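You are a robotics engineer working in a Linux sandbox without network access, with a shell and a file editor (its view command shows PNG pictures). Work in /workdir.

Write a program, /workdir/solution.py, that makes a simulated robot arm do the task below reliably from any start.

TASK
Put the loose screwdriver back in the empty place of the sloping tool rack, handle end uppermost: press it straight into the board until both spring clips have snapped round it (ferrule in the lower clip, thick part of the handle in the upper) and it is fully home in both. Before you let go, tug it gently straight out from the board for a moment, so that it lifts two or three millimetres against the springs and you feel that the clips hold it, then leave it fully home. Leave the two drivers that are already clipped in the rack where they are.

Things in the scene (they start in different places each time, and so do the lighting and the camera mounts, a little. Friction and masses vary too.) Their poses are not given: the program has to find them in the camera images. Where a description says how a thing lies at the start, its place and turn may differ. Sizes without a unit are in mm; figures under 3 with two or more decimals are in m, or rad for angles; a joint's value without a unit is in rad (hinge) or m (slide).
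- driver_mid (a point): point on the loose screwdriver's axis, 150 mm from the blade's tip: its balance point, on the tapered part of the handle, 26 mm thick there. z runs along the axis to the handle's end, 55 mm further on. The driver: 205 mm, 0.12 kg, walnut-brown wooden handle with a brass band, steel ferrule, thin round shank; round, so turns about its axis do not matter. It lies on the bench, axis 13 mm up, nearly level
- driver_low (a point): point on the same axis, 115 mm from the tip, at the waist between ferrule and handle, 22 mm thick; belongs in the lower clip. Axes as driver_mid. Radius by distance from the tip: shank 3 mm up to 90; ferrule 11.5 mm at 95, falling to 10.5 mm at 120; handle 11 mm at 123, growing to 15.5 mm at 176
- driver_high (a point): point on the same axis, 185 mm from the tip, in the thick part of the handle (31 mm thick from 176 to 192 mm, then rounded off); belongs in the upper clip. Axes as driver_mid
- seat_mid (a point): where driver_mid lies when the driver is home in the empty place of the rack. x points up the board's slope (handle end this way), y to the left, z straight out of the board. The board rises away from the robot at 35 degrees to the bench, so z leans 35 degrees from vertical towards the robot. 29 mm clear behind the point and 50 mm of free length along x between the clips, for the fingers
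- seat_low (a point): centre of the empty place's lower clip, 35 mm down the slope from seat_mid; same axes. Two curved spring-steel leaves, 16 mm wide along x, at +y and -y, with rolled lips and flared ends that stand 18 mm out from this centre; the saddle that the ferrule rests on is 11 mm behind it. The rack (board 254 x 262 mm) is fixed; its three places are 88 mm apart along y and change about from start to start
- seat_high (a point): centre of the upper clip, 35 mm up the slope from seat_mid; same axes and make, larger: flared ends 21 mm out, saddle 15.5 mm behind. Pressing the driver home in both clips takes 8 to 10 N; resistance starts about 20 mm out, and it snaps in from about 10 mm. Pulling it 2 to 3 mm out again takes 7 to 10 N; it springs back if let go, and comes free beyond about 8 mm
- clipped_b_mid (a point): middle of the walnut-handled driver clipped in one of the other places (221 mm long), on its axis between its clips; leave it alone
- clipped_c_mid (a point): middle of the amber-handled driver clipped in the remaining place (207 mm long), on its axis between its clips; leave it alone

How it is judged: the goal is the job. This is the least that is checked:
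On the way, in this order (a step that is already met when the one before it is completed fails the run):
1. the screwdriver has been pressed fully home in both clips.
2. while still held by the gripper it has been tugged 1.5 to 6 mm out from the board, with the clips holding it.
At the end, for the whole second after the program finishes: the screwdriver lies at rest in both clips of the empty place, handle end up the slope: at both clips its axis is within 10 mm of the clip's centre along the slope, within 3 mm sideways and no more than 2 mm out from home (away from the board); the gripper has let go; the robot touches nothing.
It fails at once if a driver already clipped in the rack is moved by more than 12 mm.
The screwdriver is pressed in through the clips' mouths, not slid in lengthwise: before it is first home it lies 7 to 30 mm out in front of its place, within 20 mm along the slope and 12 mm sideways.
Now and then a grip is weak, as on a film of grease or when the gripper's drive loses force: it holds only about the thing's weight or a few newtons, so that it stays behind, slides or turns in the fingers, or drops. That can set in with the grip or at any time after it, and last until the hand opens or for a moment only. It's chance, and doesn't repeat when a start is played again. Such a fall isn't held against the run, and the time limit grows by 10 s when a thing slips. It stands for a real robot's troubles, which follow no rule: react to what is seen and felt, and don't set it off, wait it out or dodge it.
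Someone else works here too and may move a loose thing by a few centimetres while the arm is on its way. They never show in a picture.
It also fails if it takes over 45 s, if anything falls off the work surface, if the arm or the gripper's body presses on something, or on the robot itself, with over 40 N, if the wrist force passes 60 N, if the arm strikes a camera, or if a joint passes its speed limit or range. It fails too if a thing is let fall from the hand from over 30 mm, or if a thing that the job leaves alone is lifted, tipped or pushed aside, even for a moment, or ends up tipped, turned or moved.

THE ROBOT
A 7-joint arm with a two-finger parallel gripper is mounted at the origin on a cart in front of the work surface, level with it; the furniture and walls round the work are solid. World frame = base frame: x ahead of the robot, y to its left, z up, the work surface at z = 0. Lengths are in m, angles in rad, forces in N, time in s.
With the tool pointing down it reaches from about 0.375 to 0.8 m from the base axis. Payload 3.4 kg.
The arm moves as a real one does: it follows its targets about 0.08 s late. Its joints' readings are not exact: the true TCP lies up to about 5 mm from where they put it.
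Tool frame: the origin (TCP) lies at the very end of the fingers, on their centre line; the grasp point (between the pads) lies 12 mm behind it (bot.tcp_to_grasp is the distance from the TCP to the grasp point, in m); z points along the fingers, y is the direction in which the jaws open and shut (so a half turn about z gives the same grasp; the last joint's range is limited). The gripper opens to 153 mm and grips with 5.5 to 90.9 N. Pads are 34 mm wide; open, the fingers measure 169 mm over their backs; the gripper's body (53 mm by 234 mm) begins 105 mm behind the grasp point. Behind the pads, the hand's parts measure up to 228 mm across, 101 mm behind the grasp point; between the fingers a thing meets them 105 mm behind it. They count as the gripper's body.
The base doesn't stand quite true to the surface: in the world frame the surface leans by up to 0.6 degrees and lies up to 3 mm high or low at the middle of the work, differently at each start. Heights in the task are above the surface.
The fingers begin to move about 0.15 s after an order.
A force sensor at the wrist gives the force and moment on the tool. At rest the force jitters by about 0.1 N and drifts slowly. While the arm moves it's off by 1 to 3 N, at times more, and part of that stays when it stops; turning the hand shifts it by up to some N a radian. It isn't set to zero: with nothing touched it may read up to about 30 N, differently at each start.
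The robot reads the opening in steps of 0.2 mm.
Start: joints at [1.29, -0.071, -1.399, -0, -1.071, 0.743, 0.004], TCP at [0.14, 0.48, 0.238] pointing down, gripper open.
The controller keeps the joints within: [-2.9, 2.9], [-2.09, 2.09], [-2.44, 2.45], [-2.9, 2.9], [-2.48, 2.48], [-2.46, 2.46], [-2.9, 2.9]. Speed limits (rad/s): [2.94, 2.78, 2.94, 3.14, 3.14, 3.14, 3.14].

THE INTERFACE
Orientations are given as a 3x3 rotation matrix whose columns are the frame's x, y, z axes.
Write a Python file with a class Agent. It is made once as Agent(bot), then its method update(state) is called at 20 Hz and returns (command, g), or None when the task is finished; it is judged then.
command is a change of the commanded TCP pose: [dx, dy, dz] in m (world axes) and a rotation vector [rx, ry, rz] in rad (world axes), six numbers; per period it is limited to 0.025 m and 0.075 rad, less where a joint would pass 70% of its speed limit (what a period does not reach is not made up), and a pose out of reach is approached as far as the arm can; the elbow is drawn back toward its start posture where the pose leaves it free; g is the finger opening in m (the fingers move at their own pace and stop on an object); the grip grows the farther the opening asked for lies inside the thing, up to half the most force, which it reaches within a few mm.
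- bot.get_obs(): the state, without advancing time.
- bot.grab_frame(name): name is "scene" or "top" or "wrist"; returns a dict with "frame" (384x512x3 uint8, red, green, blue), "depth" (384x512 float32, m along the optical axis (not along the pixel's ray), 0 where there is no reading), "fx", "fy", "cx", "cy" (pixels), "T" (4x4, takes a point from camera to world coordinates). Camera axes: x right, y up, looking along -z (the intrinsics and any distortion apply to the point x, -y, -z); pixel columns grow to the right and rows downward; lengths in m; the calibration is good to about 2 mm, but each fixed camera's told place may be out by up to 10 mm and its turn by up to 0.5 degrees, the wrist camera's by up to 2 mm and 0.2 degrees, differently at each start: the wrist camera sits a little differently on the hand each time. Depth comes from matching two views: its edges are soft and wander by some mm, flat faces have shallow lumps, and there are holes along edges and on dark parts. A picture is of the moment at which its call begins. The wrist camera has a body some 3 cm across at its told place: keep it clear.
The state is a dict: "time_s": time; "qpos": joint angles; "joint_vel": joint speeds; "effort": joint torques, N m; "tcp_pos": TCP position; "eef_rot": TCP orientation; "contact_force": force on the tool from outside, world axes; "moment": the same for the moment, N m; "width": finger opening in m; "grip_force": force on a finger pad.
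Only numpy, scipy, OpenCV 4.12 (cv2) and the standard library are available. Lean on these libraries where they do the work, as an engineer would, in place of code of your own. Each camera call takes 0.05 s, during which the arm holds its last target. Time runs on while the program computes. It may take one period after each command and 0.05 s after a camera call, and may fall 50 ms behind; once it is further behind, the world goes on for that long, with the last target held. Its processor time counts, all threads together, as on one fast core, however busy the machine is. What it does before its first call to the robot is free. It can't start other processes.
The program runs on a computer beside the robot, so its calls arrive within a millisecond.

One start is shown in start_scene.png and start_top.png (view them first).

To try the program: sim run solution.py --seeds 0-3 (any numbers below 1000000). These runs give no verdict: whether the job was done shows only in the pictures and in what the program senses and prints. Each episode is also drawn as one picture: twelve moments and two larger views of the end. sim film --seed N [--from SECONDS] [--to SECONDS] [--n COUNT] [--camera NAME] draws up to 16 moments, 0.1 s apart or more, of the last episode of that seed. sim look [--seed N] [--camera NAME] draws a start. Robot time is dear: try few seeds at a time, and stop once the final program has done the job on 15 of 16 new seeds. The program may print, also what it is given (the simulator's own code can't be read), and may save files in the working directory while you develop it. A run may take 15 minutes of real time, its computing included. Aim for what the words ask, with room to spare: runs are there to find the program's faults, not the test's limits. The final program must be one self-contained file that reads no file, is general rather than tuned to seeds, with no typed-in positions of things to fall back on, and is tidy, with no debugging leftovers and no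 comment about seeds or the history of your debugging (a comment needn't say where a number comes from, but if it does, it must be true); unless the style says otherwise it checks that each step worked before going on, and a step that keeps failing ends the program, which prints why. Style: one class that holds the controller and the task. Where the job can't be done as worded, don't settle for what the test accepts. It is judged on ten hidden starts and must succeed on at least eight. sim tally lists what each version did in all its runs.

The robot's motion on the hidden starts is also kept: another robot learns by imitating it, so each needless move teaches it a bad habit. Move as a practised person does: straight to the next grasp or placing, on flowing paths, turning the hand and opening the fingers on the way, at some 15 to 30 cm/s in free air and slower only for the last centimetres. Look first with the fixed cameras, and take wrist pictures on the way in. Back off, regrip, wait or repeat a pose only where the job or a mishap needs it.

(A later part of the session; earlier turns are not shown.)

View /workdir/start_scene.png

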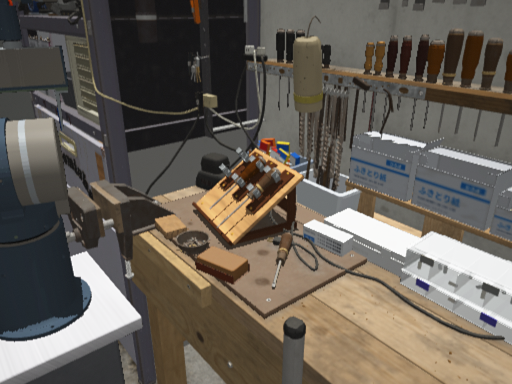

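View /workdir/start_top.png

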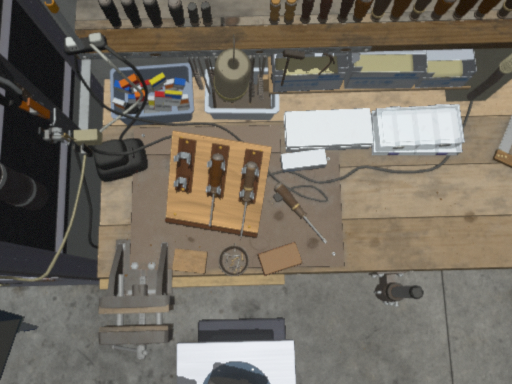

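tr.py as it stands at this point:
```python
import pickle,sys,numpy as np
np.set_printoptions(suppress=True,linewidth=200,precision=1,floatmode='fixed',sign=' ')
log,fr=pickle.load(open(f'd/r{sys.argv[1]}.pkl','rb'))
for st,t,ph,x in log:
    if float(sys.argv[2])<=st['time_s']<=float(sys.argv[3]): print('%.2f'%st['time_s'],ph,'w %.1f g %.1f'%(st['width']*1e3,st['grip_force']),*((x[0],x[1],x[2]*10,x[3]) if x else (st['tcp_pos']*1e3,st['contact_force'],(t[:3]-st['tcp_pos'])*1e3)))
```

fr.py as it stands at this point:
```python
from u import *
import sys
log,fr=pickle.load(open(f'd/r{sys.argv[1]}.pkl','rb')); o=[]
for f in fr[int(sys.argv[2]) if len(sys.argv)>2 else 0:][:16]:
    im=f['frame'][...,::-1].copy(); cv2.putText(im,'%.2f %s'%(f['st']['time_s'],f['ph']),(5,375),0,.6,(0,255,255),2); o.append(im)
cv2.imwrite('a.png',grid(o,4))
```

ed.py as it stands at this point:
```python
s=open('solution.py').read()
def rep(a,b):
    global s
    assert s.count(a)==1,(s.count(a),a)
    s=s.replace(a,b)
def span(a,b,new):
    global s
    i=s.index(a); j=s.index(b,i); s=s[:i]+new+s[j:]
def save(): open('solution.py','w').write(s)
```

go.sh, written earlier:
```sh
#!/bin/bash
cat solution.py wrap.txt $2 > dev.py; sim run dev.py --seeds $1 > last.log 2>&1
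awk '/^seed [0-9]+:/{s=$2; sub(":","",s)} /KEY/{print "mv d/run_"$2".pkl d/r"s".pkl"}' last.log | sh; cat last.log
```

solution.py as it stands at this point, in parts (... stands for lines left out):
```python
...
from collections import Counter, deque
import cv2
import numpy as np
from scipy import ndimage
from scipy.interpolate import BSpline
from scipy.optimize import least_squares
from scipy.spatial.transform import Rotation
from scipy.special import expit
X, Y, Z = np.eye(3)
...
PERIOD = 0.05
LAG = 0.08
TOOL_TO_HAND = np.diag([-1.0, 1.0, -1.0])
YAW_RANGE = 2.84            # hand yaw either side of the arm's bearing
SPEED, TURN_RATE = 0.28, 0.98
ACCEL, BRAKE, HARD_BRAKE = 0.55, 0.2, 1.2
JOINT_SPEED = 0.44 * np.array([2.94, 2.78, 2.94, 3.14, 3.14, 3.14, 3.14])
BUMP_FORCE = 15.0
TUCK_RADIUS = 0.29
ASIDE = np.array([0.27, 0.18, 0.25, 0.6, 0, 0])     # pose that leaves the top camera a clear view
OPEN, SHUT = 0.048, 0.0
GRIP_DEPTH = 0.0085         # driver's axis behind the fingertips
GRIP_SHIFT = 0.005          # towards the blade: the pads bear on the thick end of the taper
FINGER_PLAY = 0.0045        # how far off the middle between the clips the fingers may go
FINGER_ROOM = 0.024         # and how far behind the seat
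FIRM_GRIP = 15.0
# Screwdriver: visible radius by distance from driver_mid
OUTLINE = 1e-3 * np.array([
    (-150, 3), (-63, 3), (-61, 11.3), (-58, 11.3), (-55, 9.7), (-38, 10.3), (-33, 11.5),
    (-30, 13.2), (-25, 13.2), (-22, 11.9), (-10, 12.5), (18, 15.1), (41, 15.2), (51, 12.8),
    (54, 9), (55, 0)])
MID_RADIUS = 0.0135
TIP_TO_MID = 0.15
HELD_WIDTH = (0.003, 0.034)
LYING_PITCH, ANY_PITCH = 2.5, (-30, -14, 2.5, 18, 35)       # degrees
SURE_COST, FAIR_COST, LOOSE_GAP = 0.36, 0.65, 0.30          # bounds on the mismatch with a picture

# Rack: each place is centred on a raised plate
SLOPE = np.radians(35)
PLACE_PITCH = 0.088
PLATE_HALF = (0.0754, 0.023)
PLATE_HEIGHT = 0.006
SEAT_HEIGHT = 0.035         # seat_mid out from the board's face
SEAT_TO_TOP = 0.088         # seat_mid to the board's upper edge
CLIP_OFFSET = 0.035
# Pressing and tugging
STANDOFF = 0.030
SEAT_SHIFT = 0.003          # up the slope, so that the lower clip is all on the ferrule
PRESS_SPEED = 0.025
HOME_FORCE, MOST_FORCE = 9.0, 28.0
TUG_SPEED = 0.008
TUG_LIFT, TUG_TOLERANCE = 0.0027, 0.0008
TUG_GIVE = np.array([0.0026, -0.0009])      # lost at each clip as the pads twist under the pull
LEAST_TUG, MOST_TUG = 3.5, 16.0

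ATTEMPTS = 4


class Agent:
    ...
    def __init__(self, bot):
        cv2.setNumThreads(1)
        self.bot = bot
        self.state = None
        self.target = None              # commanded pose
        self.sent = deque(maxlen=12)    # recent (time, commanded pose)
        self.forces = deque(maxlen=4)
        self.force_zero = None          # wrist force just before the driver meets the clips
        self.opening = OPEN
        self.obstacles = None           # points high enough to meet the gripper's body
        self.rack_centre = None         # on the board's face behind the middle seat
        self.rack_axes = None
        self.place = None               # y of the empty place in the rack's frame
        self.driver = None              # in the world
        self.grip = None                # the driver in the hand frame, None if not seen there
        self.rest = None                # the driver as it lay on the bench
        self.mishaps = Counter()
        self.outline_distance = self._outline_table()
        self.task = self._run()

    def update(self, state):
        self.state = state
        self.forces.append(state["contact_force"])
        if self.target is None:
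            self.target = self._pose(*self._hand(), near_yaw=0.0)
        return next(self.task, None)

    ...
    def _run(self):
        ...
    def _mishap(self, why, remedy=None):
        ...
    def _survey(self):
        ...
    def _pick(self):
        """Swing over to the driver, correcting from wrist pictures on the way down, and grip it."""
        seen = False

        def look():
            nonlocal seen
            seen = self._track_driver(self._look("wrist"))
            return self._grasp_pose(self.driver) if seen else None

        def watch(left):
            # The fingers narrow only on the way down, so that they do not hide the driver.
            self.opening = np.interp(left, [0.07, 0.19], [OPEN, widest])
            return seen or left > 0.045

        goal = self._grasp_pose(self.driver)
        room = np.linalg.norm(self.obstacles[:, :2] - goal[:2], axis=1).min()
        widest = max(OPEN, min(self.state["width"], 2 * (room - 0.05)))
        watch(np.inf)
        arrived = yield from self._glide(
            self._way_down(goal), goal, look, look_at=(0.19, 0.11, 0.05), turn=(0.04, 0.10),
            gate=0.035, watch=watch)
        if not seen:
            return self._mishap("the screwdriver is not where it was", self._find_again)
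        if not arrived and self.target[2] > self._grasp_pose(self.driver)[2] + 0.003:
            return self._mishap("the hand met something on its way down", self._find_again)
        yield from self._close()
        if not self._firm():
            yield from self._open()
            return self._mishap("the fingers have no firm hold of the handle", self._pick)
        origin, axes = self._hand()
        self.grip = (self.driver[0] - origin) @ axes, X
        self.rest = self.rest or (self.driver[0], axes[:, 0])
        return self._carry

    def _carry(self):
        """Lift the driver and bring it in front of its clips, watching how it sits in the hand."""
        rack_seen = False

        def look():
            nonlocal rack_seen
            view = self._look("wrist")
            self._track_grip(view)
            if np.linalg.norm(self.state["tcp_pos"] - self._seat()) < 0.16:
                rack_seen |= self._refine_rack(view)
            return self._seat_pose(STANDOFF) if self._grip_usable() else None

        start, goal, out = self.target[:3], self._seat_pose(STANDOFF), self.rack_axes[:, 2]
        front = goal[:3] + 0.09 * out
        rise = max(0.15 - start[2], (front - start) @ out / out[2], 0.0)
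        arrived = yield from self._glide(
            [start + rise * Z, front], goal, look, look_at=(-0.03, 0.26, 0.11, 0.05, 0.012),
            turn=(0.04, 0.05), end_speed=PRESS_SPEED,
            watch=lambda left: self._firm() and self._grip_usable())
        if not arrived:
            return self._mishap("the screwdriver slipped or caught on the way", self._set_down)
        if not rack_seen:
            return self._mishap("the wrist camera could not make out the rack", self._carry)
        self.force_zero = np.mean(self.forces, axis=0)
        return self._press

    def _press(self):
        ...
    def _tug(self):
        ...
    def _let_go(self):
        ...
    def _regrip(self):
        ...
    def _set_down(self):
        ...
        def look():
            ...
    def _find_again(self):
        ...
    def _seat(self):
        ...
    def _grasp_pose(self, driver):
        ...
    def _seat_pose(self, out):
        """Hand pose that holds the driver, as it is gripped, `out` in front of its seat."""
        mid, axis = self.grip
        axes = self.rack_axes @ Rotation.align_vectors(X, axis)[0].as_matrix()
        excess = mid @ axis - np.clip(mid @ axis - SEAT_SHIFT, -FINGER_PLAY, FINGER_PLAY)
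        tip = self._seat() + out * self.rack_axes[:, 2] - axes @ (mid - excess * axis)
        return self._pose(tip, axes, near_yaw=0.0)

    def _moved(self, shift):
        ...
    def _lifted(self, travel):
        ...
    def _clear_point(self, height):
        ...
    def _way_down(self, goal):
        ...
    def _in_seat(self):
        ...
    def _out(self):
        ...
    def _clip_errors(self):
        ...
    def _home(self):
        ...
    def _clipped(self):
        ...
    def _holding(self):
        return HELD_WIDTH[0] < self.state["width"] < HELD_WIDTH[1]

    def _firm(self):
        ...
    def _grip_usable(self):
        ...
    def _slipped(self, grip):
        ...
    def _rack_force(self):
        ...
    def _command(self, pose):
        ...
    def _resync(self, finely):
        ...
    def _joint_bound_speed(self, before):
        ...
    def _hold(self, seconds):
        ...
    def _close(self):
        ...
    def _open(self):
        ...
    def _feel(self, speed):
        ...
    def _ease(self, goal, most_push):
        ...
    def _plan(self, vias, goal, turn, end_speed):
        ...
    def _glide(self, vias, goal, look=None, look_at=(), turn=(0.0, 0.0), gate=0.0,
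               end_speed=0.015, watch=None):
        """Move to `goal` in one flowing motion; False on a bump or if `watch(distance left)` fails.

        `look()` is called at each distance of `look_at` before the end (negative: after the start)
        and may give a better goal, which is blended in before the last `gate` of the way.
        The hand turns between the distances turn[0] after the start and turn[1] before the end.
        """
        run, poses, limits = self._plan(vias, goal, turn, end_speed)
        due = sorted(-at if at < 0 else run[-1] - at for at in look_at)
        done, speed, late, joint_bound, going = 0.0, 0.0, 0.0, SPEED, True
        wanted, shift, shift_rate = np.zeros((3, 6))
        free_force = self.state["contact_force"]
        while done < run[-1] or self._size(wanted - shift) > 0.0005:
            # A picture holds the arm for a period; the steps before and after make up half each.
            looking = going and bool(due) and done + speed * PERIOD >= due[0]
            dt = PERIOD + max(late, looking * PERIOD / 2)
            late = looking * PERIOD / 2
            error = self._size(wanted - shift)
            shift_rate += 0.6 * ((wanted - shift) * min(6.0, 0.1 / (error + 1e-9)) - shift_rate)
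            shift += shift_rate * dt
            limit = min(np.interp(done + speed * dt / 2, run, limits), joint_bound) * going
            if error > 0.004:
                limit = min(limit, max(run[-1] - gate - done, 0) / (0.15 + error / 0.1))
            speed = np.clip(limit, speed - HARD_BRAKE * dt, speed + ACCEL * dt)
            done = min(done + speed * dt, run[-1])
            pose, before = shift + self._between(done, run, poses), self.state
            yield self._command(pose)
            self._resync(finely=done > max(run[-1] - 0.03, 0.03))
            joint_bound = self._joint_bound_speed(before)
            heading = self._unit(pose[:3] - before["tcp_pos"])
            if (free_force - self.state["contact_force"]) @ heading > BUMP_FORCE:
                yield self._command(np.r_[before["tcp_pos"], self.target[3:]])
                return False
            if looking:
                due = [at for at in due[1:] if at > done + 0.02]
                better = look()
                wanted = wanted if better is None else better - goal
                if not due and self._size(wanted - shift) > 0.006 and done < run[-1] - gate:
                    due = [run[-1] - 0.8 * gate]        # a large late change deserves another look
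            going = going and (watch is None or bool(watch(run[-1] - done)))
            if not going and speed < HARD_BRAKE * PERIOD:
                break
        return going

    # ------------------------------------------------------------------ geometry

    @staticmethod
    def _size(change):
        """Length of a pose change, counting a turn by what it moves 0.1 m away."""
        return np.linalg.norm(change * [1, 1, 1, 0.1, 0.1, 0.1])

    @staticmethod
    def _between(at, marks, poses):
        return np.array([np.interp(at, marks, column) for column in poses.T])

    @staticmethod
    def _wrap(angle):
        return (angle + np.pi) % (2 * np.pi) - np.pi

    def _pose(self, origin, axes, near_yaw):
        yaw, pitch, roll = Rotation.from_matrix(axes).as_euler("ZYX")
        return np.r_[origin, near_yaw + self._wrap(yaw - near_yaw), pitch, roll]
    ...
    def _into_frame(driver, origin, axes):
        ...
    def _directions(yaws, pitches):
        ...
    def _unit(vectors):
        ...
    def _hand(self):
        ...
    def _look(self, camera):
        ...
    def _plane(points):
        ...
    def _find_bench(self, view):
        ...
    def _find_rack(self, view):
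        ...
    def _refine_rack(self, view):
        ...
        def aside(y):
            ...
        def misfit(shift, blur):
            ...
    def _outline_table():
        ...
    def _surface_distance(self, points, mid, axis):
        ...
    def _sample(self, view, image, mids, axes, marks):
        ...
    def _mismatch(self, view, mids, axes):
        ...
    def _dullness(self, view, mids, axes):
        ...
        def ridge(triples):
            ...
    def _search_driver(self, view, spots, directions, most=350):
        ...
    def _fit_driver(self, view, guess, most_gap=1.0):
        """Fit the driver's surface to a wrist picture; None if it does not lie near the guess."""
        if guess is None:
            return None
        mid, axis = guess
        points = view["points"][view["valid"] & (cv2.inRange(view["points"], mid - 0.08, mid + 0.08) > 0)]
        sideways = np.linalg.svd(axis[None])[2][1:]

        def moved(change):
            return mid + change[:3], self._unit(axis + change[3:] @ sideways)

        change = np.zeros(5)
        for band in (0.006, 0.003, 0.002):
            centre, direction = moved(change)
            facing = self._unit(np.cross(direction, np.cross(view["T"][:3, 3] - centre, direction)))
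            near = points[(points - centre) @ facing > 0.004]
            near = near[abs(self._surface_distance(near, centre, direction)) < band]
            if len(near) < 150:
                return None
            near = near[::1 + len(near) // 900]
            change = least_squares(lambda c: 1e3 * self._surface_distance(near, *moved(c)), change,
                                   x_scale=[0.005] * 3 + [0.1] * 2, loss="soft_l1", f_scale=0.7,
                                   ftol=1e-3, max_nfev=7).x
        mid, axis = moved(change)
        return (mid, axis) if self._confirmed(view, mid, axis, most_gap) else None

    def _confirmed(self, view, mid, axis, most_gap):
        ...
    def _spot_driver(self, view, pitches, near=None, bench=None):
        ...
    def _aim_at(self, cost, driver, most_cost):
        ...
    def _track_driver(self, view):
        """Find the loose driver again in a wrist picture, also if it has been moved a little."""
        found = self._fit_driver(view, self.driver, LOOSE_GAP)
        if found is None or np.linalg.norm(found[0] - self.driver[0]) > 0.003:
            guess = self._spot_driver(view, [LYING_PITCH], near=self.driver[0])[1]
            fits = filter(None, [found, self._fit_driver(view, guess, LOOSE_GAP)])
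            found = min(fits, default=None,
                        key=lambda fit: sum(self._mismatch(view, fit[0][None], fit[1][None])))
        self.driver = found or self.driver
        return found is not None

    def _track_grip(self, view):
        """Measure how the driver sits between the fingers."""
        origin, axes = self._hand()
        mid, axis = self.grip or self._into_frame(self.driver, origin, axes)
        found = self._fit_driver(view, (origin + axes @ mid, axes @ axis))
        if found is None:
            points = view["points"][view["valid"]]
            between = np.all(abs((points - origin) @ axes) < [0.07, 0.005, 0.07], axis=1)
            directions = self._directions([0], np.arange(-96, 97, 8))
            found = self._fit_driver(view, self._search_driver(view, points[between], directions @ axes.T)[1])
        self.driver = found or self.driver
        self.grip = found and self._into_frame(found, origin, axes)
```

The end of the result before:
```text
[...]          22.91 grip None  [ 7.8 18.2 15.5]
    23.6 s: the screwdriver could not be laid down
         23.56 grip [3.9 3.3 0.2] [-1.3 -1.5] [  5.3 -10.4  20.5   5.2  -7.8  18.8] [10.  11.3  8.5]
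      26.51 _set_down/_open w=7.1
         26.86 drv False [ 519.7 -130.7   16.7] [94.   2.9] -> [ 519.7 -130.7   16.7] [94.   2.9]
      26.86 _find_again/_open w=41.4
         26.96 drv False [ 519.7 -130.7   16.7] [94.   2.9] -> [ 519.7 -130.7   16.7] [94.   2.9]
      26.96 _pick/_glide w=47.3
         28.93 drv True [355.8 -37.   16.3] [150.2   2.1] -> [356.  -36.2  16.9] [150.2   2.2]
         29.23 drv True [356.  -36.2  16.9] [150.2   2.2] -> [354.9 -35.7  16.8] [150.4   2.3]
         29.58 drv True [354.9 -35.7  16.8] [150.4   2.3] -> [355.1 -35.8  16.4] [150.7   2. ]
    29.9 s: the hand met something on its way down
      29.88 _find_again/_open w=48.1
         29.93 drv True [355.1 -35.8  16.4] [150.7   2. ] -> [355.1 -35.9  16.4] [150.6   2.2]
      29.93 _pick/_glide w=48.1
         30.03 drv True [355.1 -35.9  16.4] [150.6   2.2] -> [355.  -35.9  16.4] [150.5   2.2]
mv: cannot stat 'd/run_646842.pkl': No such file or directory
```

```bash
cd /workdir; sim film --seed 25 --from 6.8 --to 24 --n 16 --camera wrist; sim film --seed 23 --from 5.6 --to 10.2 --n 12 --camera scene; python3 tr.py 23 8.2 10.3; python3 fr.py 23 5; python3 -c "
import cv2; cv2.imwrite('a.png',cv2.imread('a.png')[:768])"
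```

```text
picture: /workdir/pics/part_0_25.png
picture: /workdir/pics/part_1_23.png
8.21 _set_down/_glide w 31.0 g 45.0 [ 617.3 -333.5  180.9] [-7.7  6.0 -1.4] [ 1.0 -0.9 -5.9]
8.26 _set_down/_glide w 31.0 g 45.0 [ 617.3 -333.5  178.0] [-7.7  6.0 -0.8] [ 1.0 -1.0 -4.7]
8.31 _set_down/_glide w 31.0 g 45.0 [ 617.5 -333.7  175.7] [-7.9  5.8 -1.0] [ 0.8 -0.8 -3.8]
8.36 _set_down/_glide w 31.0 g 45.0 [ 617.8 -333.9  174.2] [-7.7  5.5 -1.2] [ 0.5 -0.6 -3.0]
8.41 _set_down/_glide w 31.0 g 45.0 [ 618.1 -334.1  173.2] [-7.7  5.2 -0.9] [-0.3  0.9 -2.2]
8.46 _set_down/_glide w 31.0 g 45.0 [ 618.4 -334.2  172.5] [-7.7  5.2 -0.9] [-1.5  3.5 -2.2]
8.51 _set_down/_glide w 31.0 g 45.0 [ 618.7 -334.1  172.3] [-6.8  4.9 -0.9] [-3.4  7.1 -2.8]
8.56 _set_down/_glide w 31.0 g 45.0 [ 618.8 -333.1  172.2] [-7.2  4.2 -0.7] [-5.4 11.1 -4.0]
8.61 _set_down/_glide w 31.0 g 45.0 [ 617.9 -330.4  171.8] [-6.9  4.2 -0.9] [-7.0 14.6 -5.3]
8.66 _set_down/_glide w 31.0 g 45.0 [ 616.1 -326.1  170.9] [-6.5  4.8 -0.4] [-8.2 17.6 -6.6]
8.71 _set_down/_glide w 31.0 g 45.0 [ 613.8 -320.4  169.4] [-7.4  4.5 -0.7] [-9.2 20.5 -8.1]
8.76 _set_down/_glide w 31.0 g 45.0 [ 610.9 -313.6  167.5] [-7.4  3.6  0.3] [-10.3  23.2  -9.8]
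8.81 _set_down/_glide w 31.0 g 45.0 [ 607.7 -305.6  164.9] [-8.7  3.7 -1.1] [-11.2  25.9 -12.0]
8.86 _set_down/_glide w 31.0 g 45.0 [ 604.1 -296.6  161.7] [-9.1  5.6 -1.2] [-11.8  27.4 -14.4]
8.91 _set_down/_glide w 31.0 g 45.0 [ 600.1 -286.6  157.8] [-7.2  3.8  0.7] [-11.8  27.3 -16.5]
8.96 _set_down/_glide w 31.0 g 45.0 [ 595.7 -275.9  152.8] [-6.2  4.2 -0.4] [-10.9  25.5 -18.0]
9.01 _set_down/_glide w 31.0 g 45.0 [ 591.1 -265.1  147.1] [-5.7  4.9 -1.4] [ -9.7  22.9 -19.1]
9.06 _set_down/_glide w 31.0 g 45.0 [ 586.9 -254.9  140.7] [-8.1  5.5 -0.7] [ -8.3  20.0 -19.9]
9.11 _set_down/_glide w 31.0 g 45.0 [ 583.1 -245.8  133.9] [-6.8  5.5  0.6] [ -7.1  17.3 -20.5]
9.16 _set_down/_glide w 31.0 g 45.0 [ 579.9 -237.8  126.8] [-7.5  6.2 -0.4] [ -6.2  14.9 -21.0]
9.21 _set_down/_glide w 31.0 g 45.0 [ 577.2 -230.9  119.4] [-8.1  6.6  0.9] [ -5.3  12.7 -21.2]
9.26 _set_down/_glide w 31.0 g 45.0 [ 574.8 -224.9  111.9] [-5.4  5.9 -0.5] [ -4.6  10.7 -21.2]
9.31 _set_down/_glide w 31.0 g 45.0 [ 572.8 -219.7  104.3] [-7.0  4.9  0.7] [ -3.8   8.8 -20.9]
9.36 _set_down/_glide w 31.0 g 45.0 [ 571.0 -215.3   96.6] [-7.7  6.0 -0.1] [ -3.1   7.1 -20.3]
9.41 _set_down/_glide w 31.0 g 45.0 [ 569.1 -211.5   89.0] [-7.8  5.8 -1.5] [ -2.1   5.5 -19.5]
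9.46 _set_down/_glide w 31.0 g 45.0 [ 567.5 -208.5   81.6] [-6.9  5.0 -0.9] [ -1.2   4.1 -18.4]
9.51 _set_down/_glide w 31.0 g 45.0 [ 566.6 -206.1   74.6] [-8.2  5.2 -0.9] [ -0.8   3.0 -17.4]
9.56 _set_down/_glide w 31.0 g 45.0 [ 566.2 -204.4   68.1] [-8.0  5.9 -0.9] [ -0.7   2.2 -16.5]
9.61 _set_down/_glide w 31.0 g 45.0 [ 565.9 -203.1   62.0] [-7.3  6.8 -2.0] [ -0.8   1.7 -15.6]
9.66 _set_down/_glide w 31.0 g 45.0 [ 565.8 -202.2   56.3] [-7.7  6.4 -1.8] [ -0.9   1.4 -14.4]
9.71 _set_down/_glide w 31.0 g 45.0 [ 565.7 -201.6   50.8] [-8.3  6.2 -0.8] [ -0.9   1.1 -13.0]
9.76 _set_down/_glide w 31.0 g 45.0 [ 565.6 -201.2   45.5] [-6.8  5.8 -0.7] [ -0.9   1.0 -11.5]
9.81 _set_down/_glide w 31.0 g 45.0 [ 565.3 -200.9   40.7] [-6.9  5.1 -1.8] [-0.7  0.8 -9.8]
9.86 _set_down/_glide w 31.0 g 45.0 [ 565.1 -200.6   36.5] [-7.2  5.1 -0.7] [-0.5  0.6 -8.2]
9.91 _set_down/_glide w 31.0 g 45.0 [ 564.9 -200.4   32.9] [-8.4  5.7 -0.4] [-0.3  0.5 -6.7]
9.96 _set_down/_glide w 31.0 g 45.0 [ 564.9 -200.3   30.0] [-8.3  4.6 15.0] [-0.0 -0.1  2.9]
10.01 _set_down/_open w 31.0 g 45.0 [ 567.3 -201.0   29.1] [-2.5  3.3 20.5] [-2.4  0.6  3.8]
10.06 _set_down/_open w 31.0 g 0.9 [ 567.1 -200.9   30.1] [-6.8  4.6  0.5] [-2.2  0.5  2.7]
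10.11 _set_down/_open w 31.0 g 0.0 [ 566.1 -200.5   31.9] [-7.5  5.5 -0.5] [-1.2  0.1  0.9]
10.16 _set_down/_open w 31.0 g 0.0 [ 566.5 -200.6   33.1] [-6.8  5.4 -0.7] [-1.6  0.2 -0.3]
10.21 _set_down/_open w 35.8 g 0.0 [ 566.7 -200.7   33.6] [-7.1  5.3 -0.2] [-1.8  0.3 -0.7]
10.26 _pick/_glide w 43.2 g 0.0 [ 566.4 -200.6   33.6] [-7.2  5.5 -0.5] [-1.5  0.1  0.7]
```

View /workdir/pics/part_0_25.png

View /workdir/pics/part_1_23.png

View /workdir/a.png

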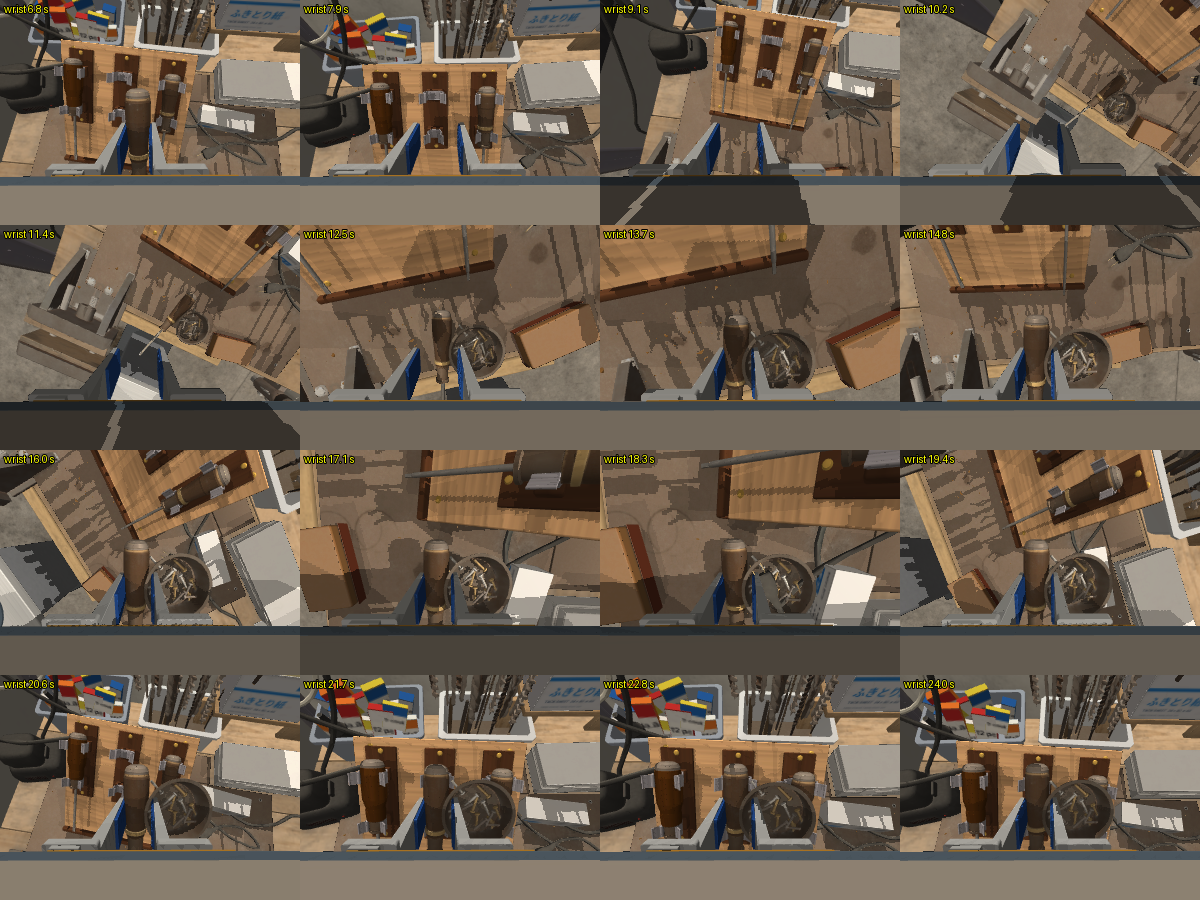

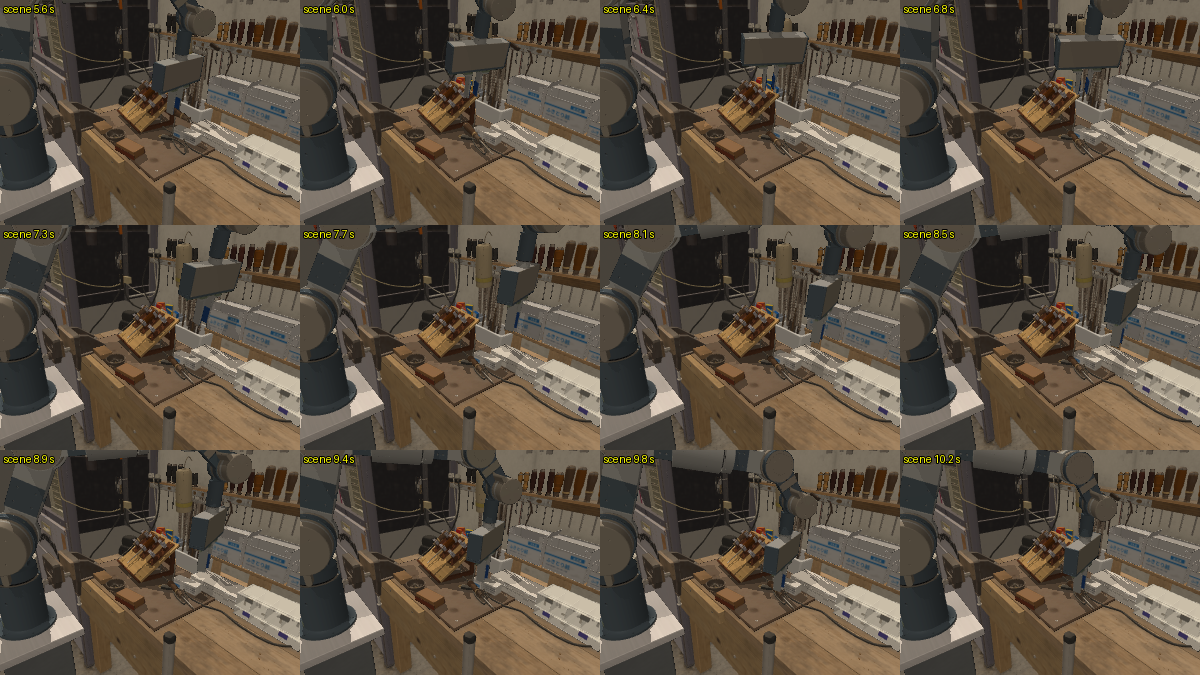

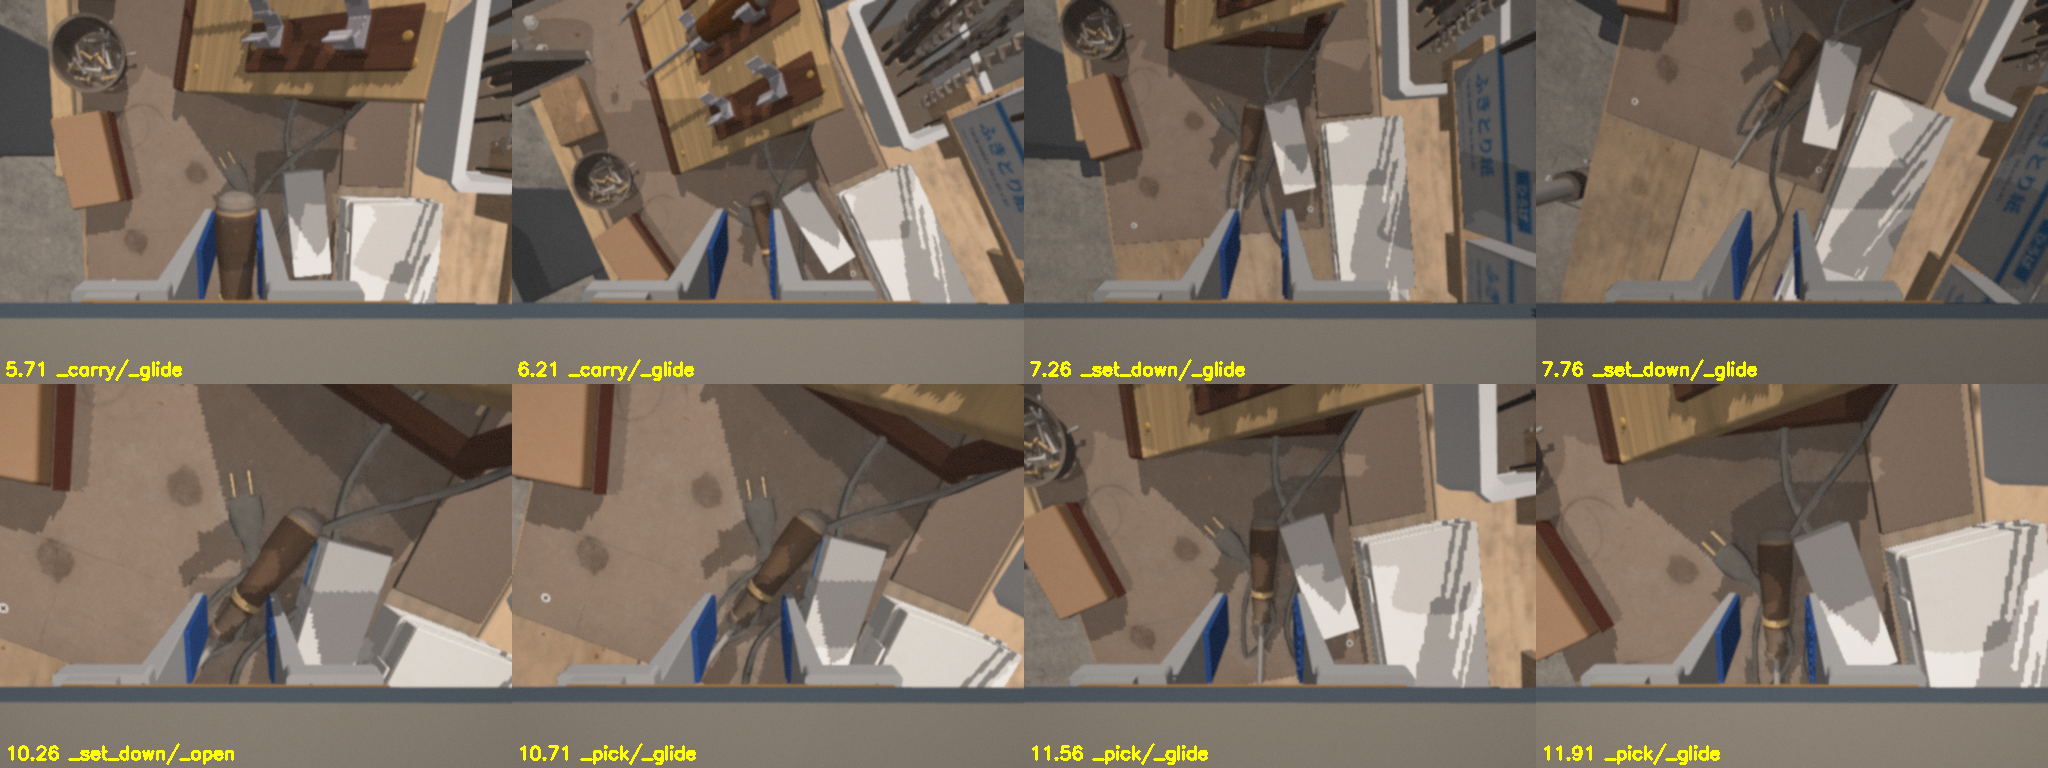

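```bash
cd /workdir; cat > e13.py <<'E'
from ed import *
span("        seen = False\n","        def watch(left):",'''        seen, crowding = False, np.zeros(len(HOLDS))

        def look():
            nonlocal seen, crowding
            view = self._look("wrist")
            seen = self._track_driver(view)
            if not seen:
                return None
            mid, axis = self.driver
            if self.rest and np.linalg.norm(mid - self.rest[0]) > 0.025:    # fallen, perhaps against something
                crowding = np.maximum(crowding, self._crowding(view))
            return self._grasp_pose((mid + HOLDS[crowding.argmin()] * axis, axis))

''')
rep("    def _track_grip(",'''    def _crowding(self, view):
        """For each of HOLDS, how much of other things lies where the fingers would go (0: clear)."""
        mid, axis = self.driver
        points = self._points_near(view, mid)
        points = points[self._surface_distance(points, mid, axis) > 0.004]
        left = self._unit(np.cross(Z, axis))
        x, y, z = ((points - mid) @ np.c_[axis, left, np.cross(axis, left)]).T
        beside = x[(abs(y) < OPEN / 2 + 0.012) & (z > -0.002)] + GRIP_SHIFT
        return (abs(beside[:, None] - HOLDS) < 0.02).sum(axis=0) // 15

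    def _track_grip(''')
rep('''view["points"][view["valid"] & (cv2.inRange(view["points"], mid - 0.08, mid + 0.08) > 0)]''',"self._points_near(view, mid)")
rep("    @staticmethod\n    def _plane",'''    @staticmethod
    def _points_near(view, centre):
        return view["points"][view["valid"] & (cv2.inRange(view["points"], centre - 0.08, centre + 0.08) > 0)]

    @staticmethod
    def _plane''')
span("        mid, axis = self.grip or self._into_frame","        self.driver = found or self.driver\n        self.grip",'''        points = self._points_near(view, origin)
        between = points[abs((points - origin) @ axes[:, 1]) < 0.005]
        x, _, z = ((between - origin) @ axes).T
        self.hand_empty = np.sum((abs(x) < 0.04) & (z > 0)) < 20
        mid, axis = self.grip or self._into_frame(self.driver, origin, axes)
        found = self._fit_driver(view, (origin + axes @ mid, axes @ axis))
        if found is None:
            directions = self._directions([0], np.arange(-96, 97, 8)) @ axes.T
            found = self._fit_driver(view, self._search_driver(view, between, directions)[1])
''')
rep('''        return HELD_WIDTH[0] < self.state["width"] < HELD_WIDTH[1]''','''        felt_or_seen = self.state["grip_force"] > 1.0 or not self.hand_empty
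        return felt_or_seen and HELD_WIDTH[0] < self.state["width"] < HELD_WIDTH[1]''')
rep("HELD_WIDTH = (0.003, 0.034)","HELD_WIDTH = (0.003, 0.032)\nHOLDS = 1e-3 * np.array([0, 15, -15, 30, -30, 42, -42, 52, -52])    # other grips along it, best first")
rep("        self.rest = None ","        self.hand_empty = True          # nothing seen between the fingers\n        self.rest = None ")
rep('        free_force = self.state["contact_force"]\n',"")
rep("(free_force - self","(self.force_zero - self")
rep("near_yaw=0.0)\n        return next",'near_yaw=0.0)\n            self.force_zero = state["contact_force"]\n        return next')
rep("# wrist force just before the driver meets the clips","# wrist force when last nothing was touched")
rep("[0.0026, -0.0009]","[0.0027, -0.0009]")
save()
E
python3 e13.py; sed -i "s/'' if s.force_zero is None else/'' if 'carry' in s.ph or 'set_down' in s.ph else/" wrap.txt
F='rack True\|_close\|_hold\|drawn\|KEY\|_let_go\|_tug\|printed\|^1 run\|\]  $'
./go.sh 25-26 f8.txt | grep -v "$F"; ./go.sh 23 f6.txt | grep -v "$F"
```

```text
seed 25: stopped at 12.44 s: the arm or the gripper's body pressed on something with over 40 N (gripper body/arm wrist3 on tube_sleeve_c2) (12.44 s, 1.13 s of it while the program computed)
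  peaks (forces smoothed over 0.04 s; joint_speed as a share of its limit): {'wrist_N': 37.99, 'joint_speed': 0.62}
      0.00 _pick/_glide w=152.8
         2.82 drv True [ 510.8 -131.9   13.5] [93.9  0.3] -> [ 519.5 -128.6   16.8] [93.9  2.8]
         3.17 drv True [ 519.5 -128.6   16.8] [93.9  2.8] -> [ 519.6 -130.2   16.8] [94.2  2.8]
         3.52 drv True [ 519.6 -130.2   16.8] [94.2  2.8] -> [ 519.7 -130.9   16.6] [94.   2.9]
      4.52 _carry/_glide w=27.3
      FAULT 6.8167 [546.1  27.5 218.4]
    7.1 s: the screwdriver slipped or caught on the way
      7.12 _find_again/_open w=33.3
         7.37 drv False [542.1   9.9 229.8] [11.5 29.4] -> [542.1   9.9 229.8] [11.5 29.4]
      7.37 _find_again/_glide w=44.6
      10.57 _pick/_glide w=48.1
seed 26: stopped at 12.23 s: the arm or the gripper's body pressed on something with over 40 N (gripper body/arm wrist3 on tube_sleeve_c2) (12.23 s, 1.3 s of it while the program computed)
  peaks (forces smoothed over 0.04 s; joint_speed as a share of its limit): {'wrist_N': 52.42, 'joint_speed': 0.41}
      0.00 _pick/_glide w=152.8
         2.83 drv True [ 489.1 -153.7   13.5] [42.   6.2] -> [ 501.3 -159.6   14.3] [41.6  2.5]
         3.17 drv True [ 501.3 -159.6   14.3] [41.6  2.5] -> [ 501.4 -159.9   14.2] [42.   2.8]
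         3.52 drv True [ 501.4 -159.9   14.2] [42.   2.8] -> [ 501.5 -160.    14.2] [41.7  2.8]
      4.53 _carry/_glide w=27.3
      FAULT 5.925 [529.9 -73.5 228.4]
    6.2 s: the screwdriver slipped or caught on the way
      6.22 _find_again/_open w=34.9
         6.42 drv False [529.2 -93.2 240.5] [14.7 26.3] -> [529.2 -93.2 240.5] [14.7 26.3]
      6.42 _find_again/_glide w=40.1
      9.79 _pick/_glide w=48.1
2 run
seed 23: ran (21.32 s, 0.07 s of it while the program computed)
  peaks (forces smoothed over 0.04 s; joint_speed as a share of its limit): {'wrist_N': 30.33, 'joint_speed': 0.61}; upsets: ['driver was moved 27 mm at 3.1 s']
      0.00 _pick/_glide w=152.8
         3.02 drv True [ 537.9 -219.7   18.7] [111.4   0.3] -> [ 542.7 -212.2   21.9] [111.6   2.2]
         3.33 drv True [ 542.7 -212.2   21.9] [111.6   2.2] -> [ 563.2 -195.7   22. ] [111.9   2.2]
         3.73 drv True [ 563.2 -195.7   22. ] [111.9   2.2] -> [ 562.9 -195.5   21.5] [111.9   2.3]
      4.72 _carry/_glide w=29.9
      FAULT 5.575 [ 555.5 -163.1  153.9]
    6.2 s: the screwdriver slipped or caught on the way
         6.17 grip None  
      6.17 _set_down/_glide w=31.0
         7.22 grip None  
      9.03 _set_down/_open w=31.0
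         9.28 drv True [ 562.9 -195.5   21.5] [111.9   2.3] -> [ 565.1 -162.5   21. ] [78.2  2.2]
      9.28 _pick/_glide w=43.2
         9.72 drv True [ 565.1 -162.5   21. ] [78.2  2.2] -> [ 565.  -162.5   21.1] [78.4  2.3]
         10.53 drv True [ 565.  -162.5   21.1] [78.4  2.3] -> [ 565.1 -163.1   21.3] [78.3  2.4]
         10.88 drv True [ 565.1 -163.1   21.3] [78.3  2.4] -> [ 564.9 -163.    21.1] [78.2  2.3]
      11.88 _carry/_glide w=27.6
         14.78 grip [ 5.2 -1.   7.6] [-0.7  0.1] [ 3.2 -2.6 46.   3.2 -2.4 45.8] 
      15.03 _press w=27.6
         15.88 grip [ 5.4 -1.1  8.1] [-0.4 -4.4] [ 4.2 -0.2 14.5  4.   0.4  9.1] [ 0.9 -0.5  8.3]
         16.93 grip [ 4.9 -1.2  7.8] [-0.8 -0.6] [ 2.9 -0.2  0.1  2.9 -0.1 -0.8] [-3.  -0.6 16.6]
         17.93 grip [ 5.  -1.1  7.3] [-1.   2.9] [ 3.5  0.1  2.   3.5 -0.1  1.9] [-0.8 -0.  -6.9]
         18.02 grip [ 4.9 -1.1  7.3] [-0.8  2.9] [ 3.4 -0.   2.   3.4  0.   1.8] [ 1.3  0.1 -6.1]
    tugged 1.9 and 2.6 mm out; the clips held with 6.8 N
    done: the screwdriver is home in both clips
      19.98  w=48.1
      END [ 1.9  0.2  0.3  1.9  0.2 -0.4]
mv: cannot stat 'd/run_646842.pkl': No such file or directory
mv: cannot stat 'd/run_800870.pkl': No such file or directory
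```

```bash
cd /workdir; sim film --seed 26 --from 5.9 --to 7.4 --n 8 --camera top; sim film --seed 25 --from 6.8 --to 8.3 --n 8 --camera scene; python3 -c "
import cv2,glob,os,numpy as np
L=lambda p:cv2.imread(max(glob.glob(p),key=os.path.getmtime))
o=[L('pics/film_*_25.png')[675:],L('pics/film_*_26.png')[675:],L('pics/part_*_25.png')]
cv2.imwrite('a.png',np.vstack([cv2.resize(i,(1400,i.shape[0]*1400//i.shape[1])) for i in o]))"
```

View /workdir/a.png

```text
picture: /workdir/pics/part_2_26.png
picture: /workdir/pics/part_3_25.png
```

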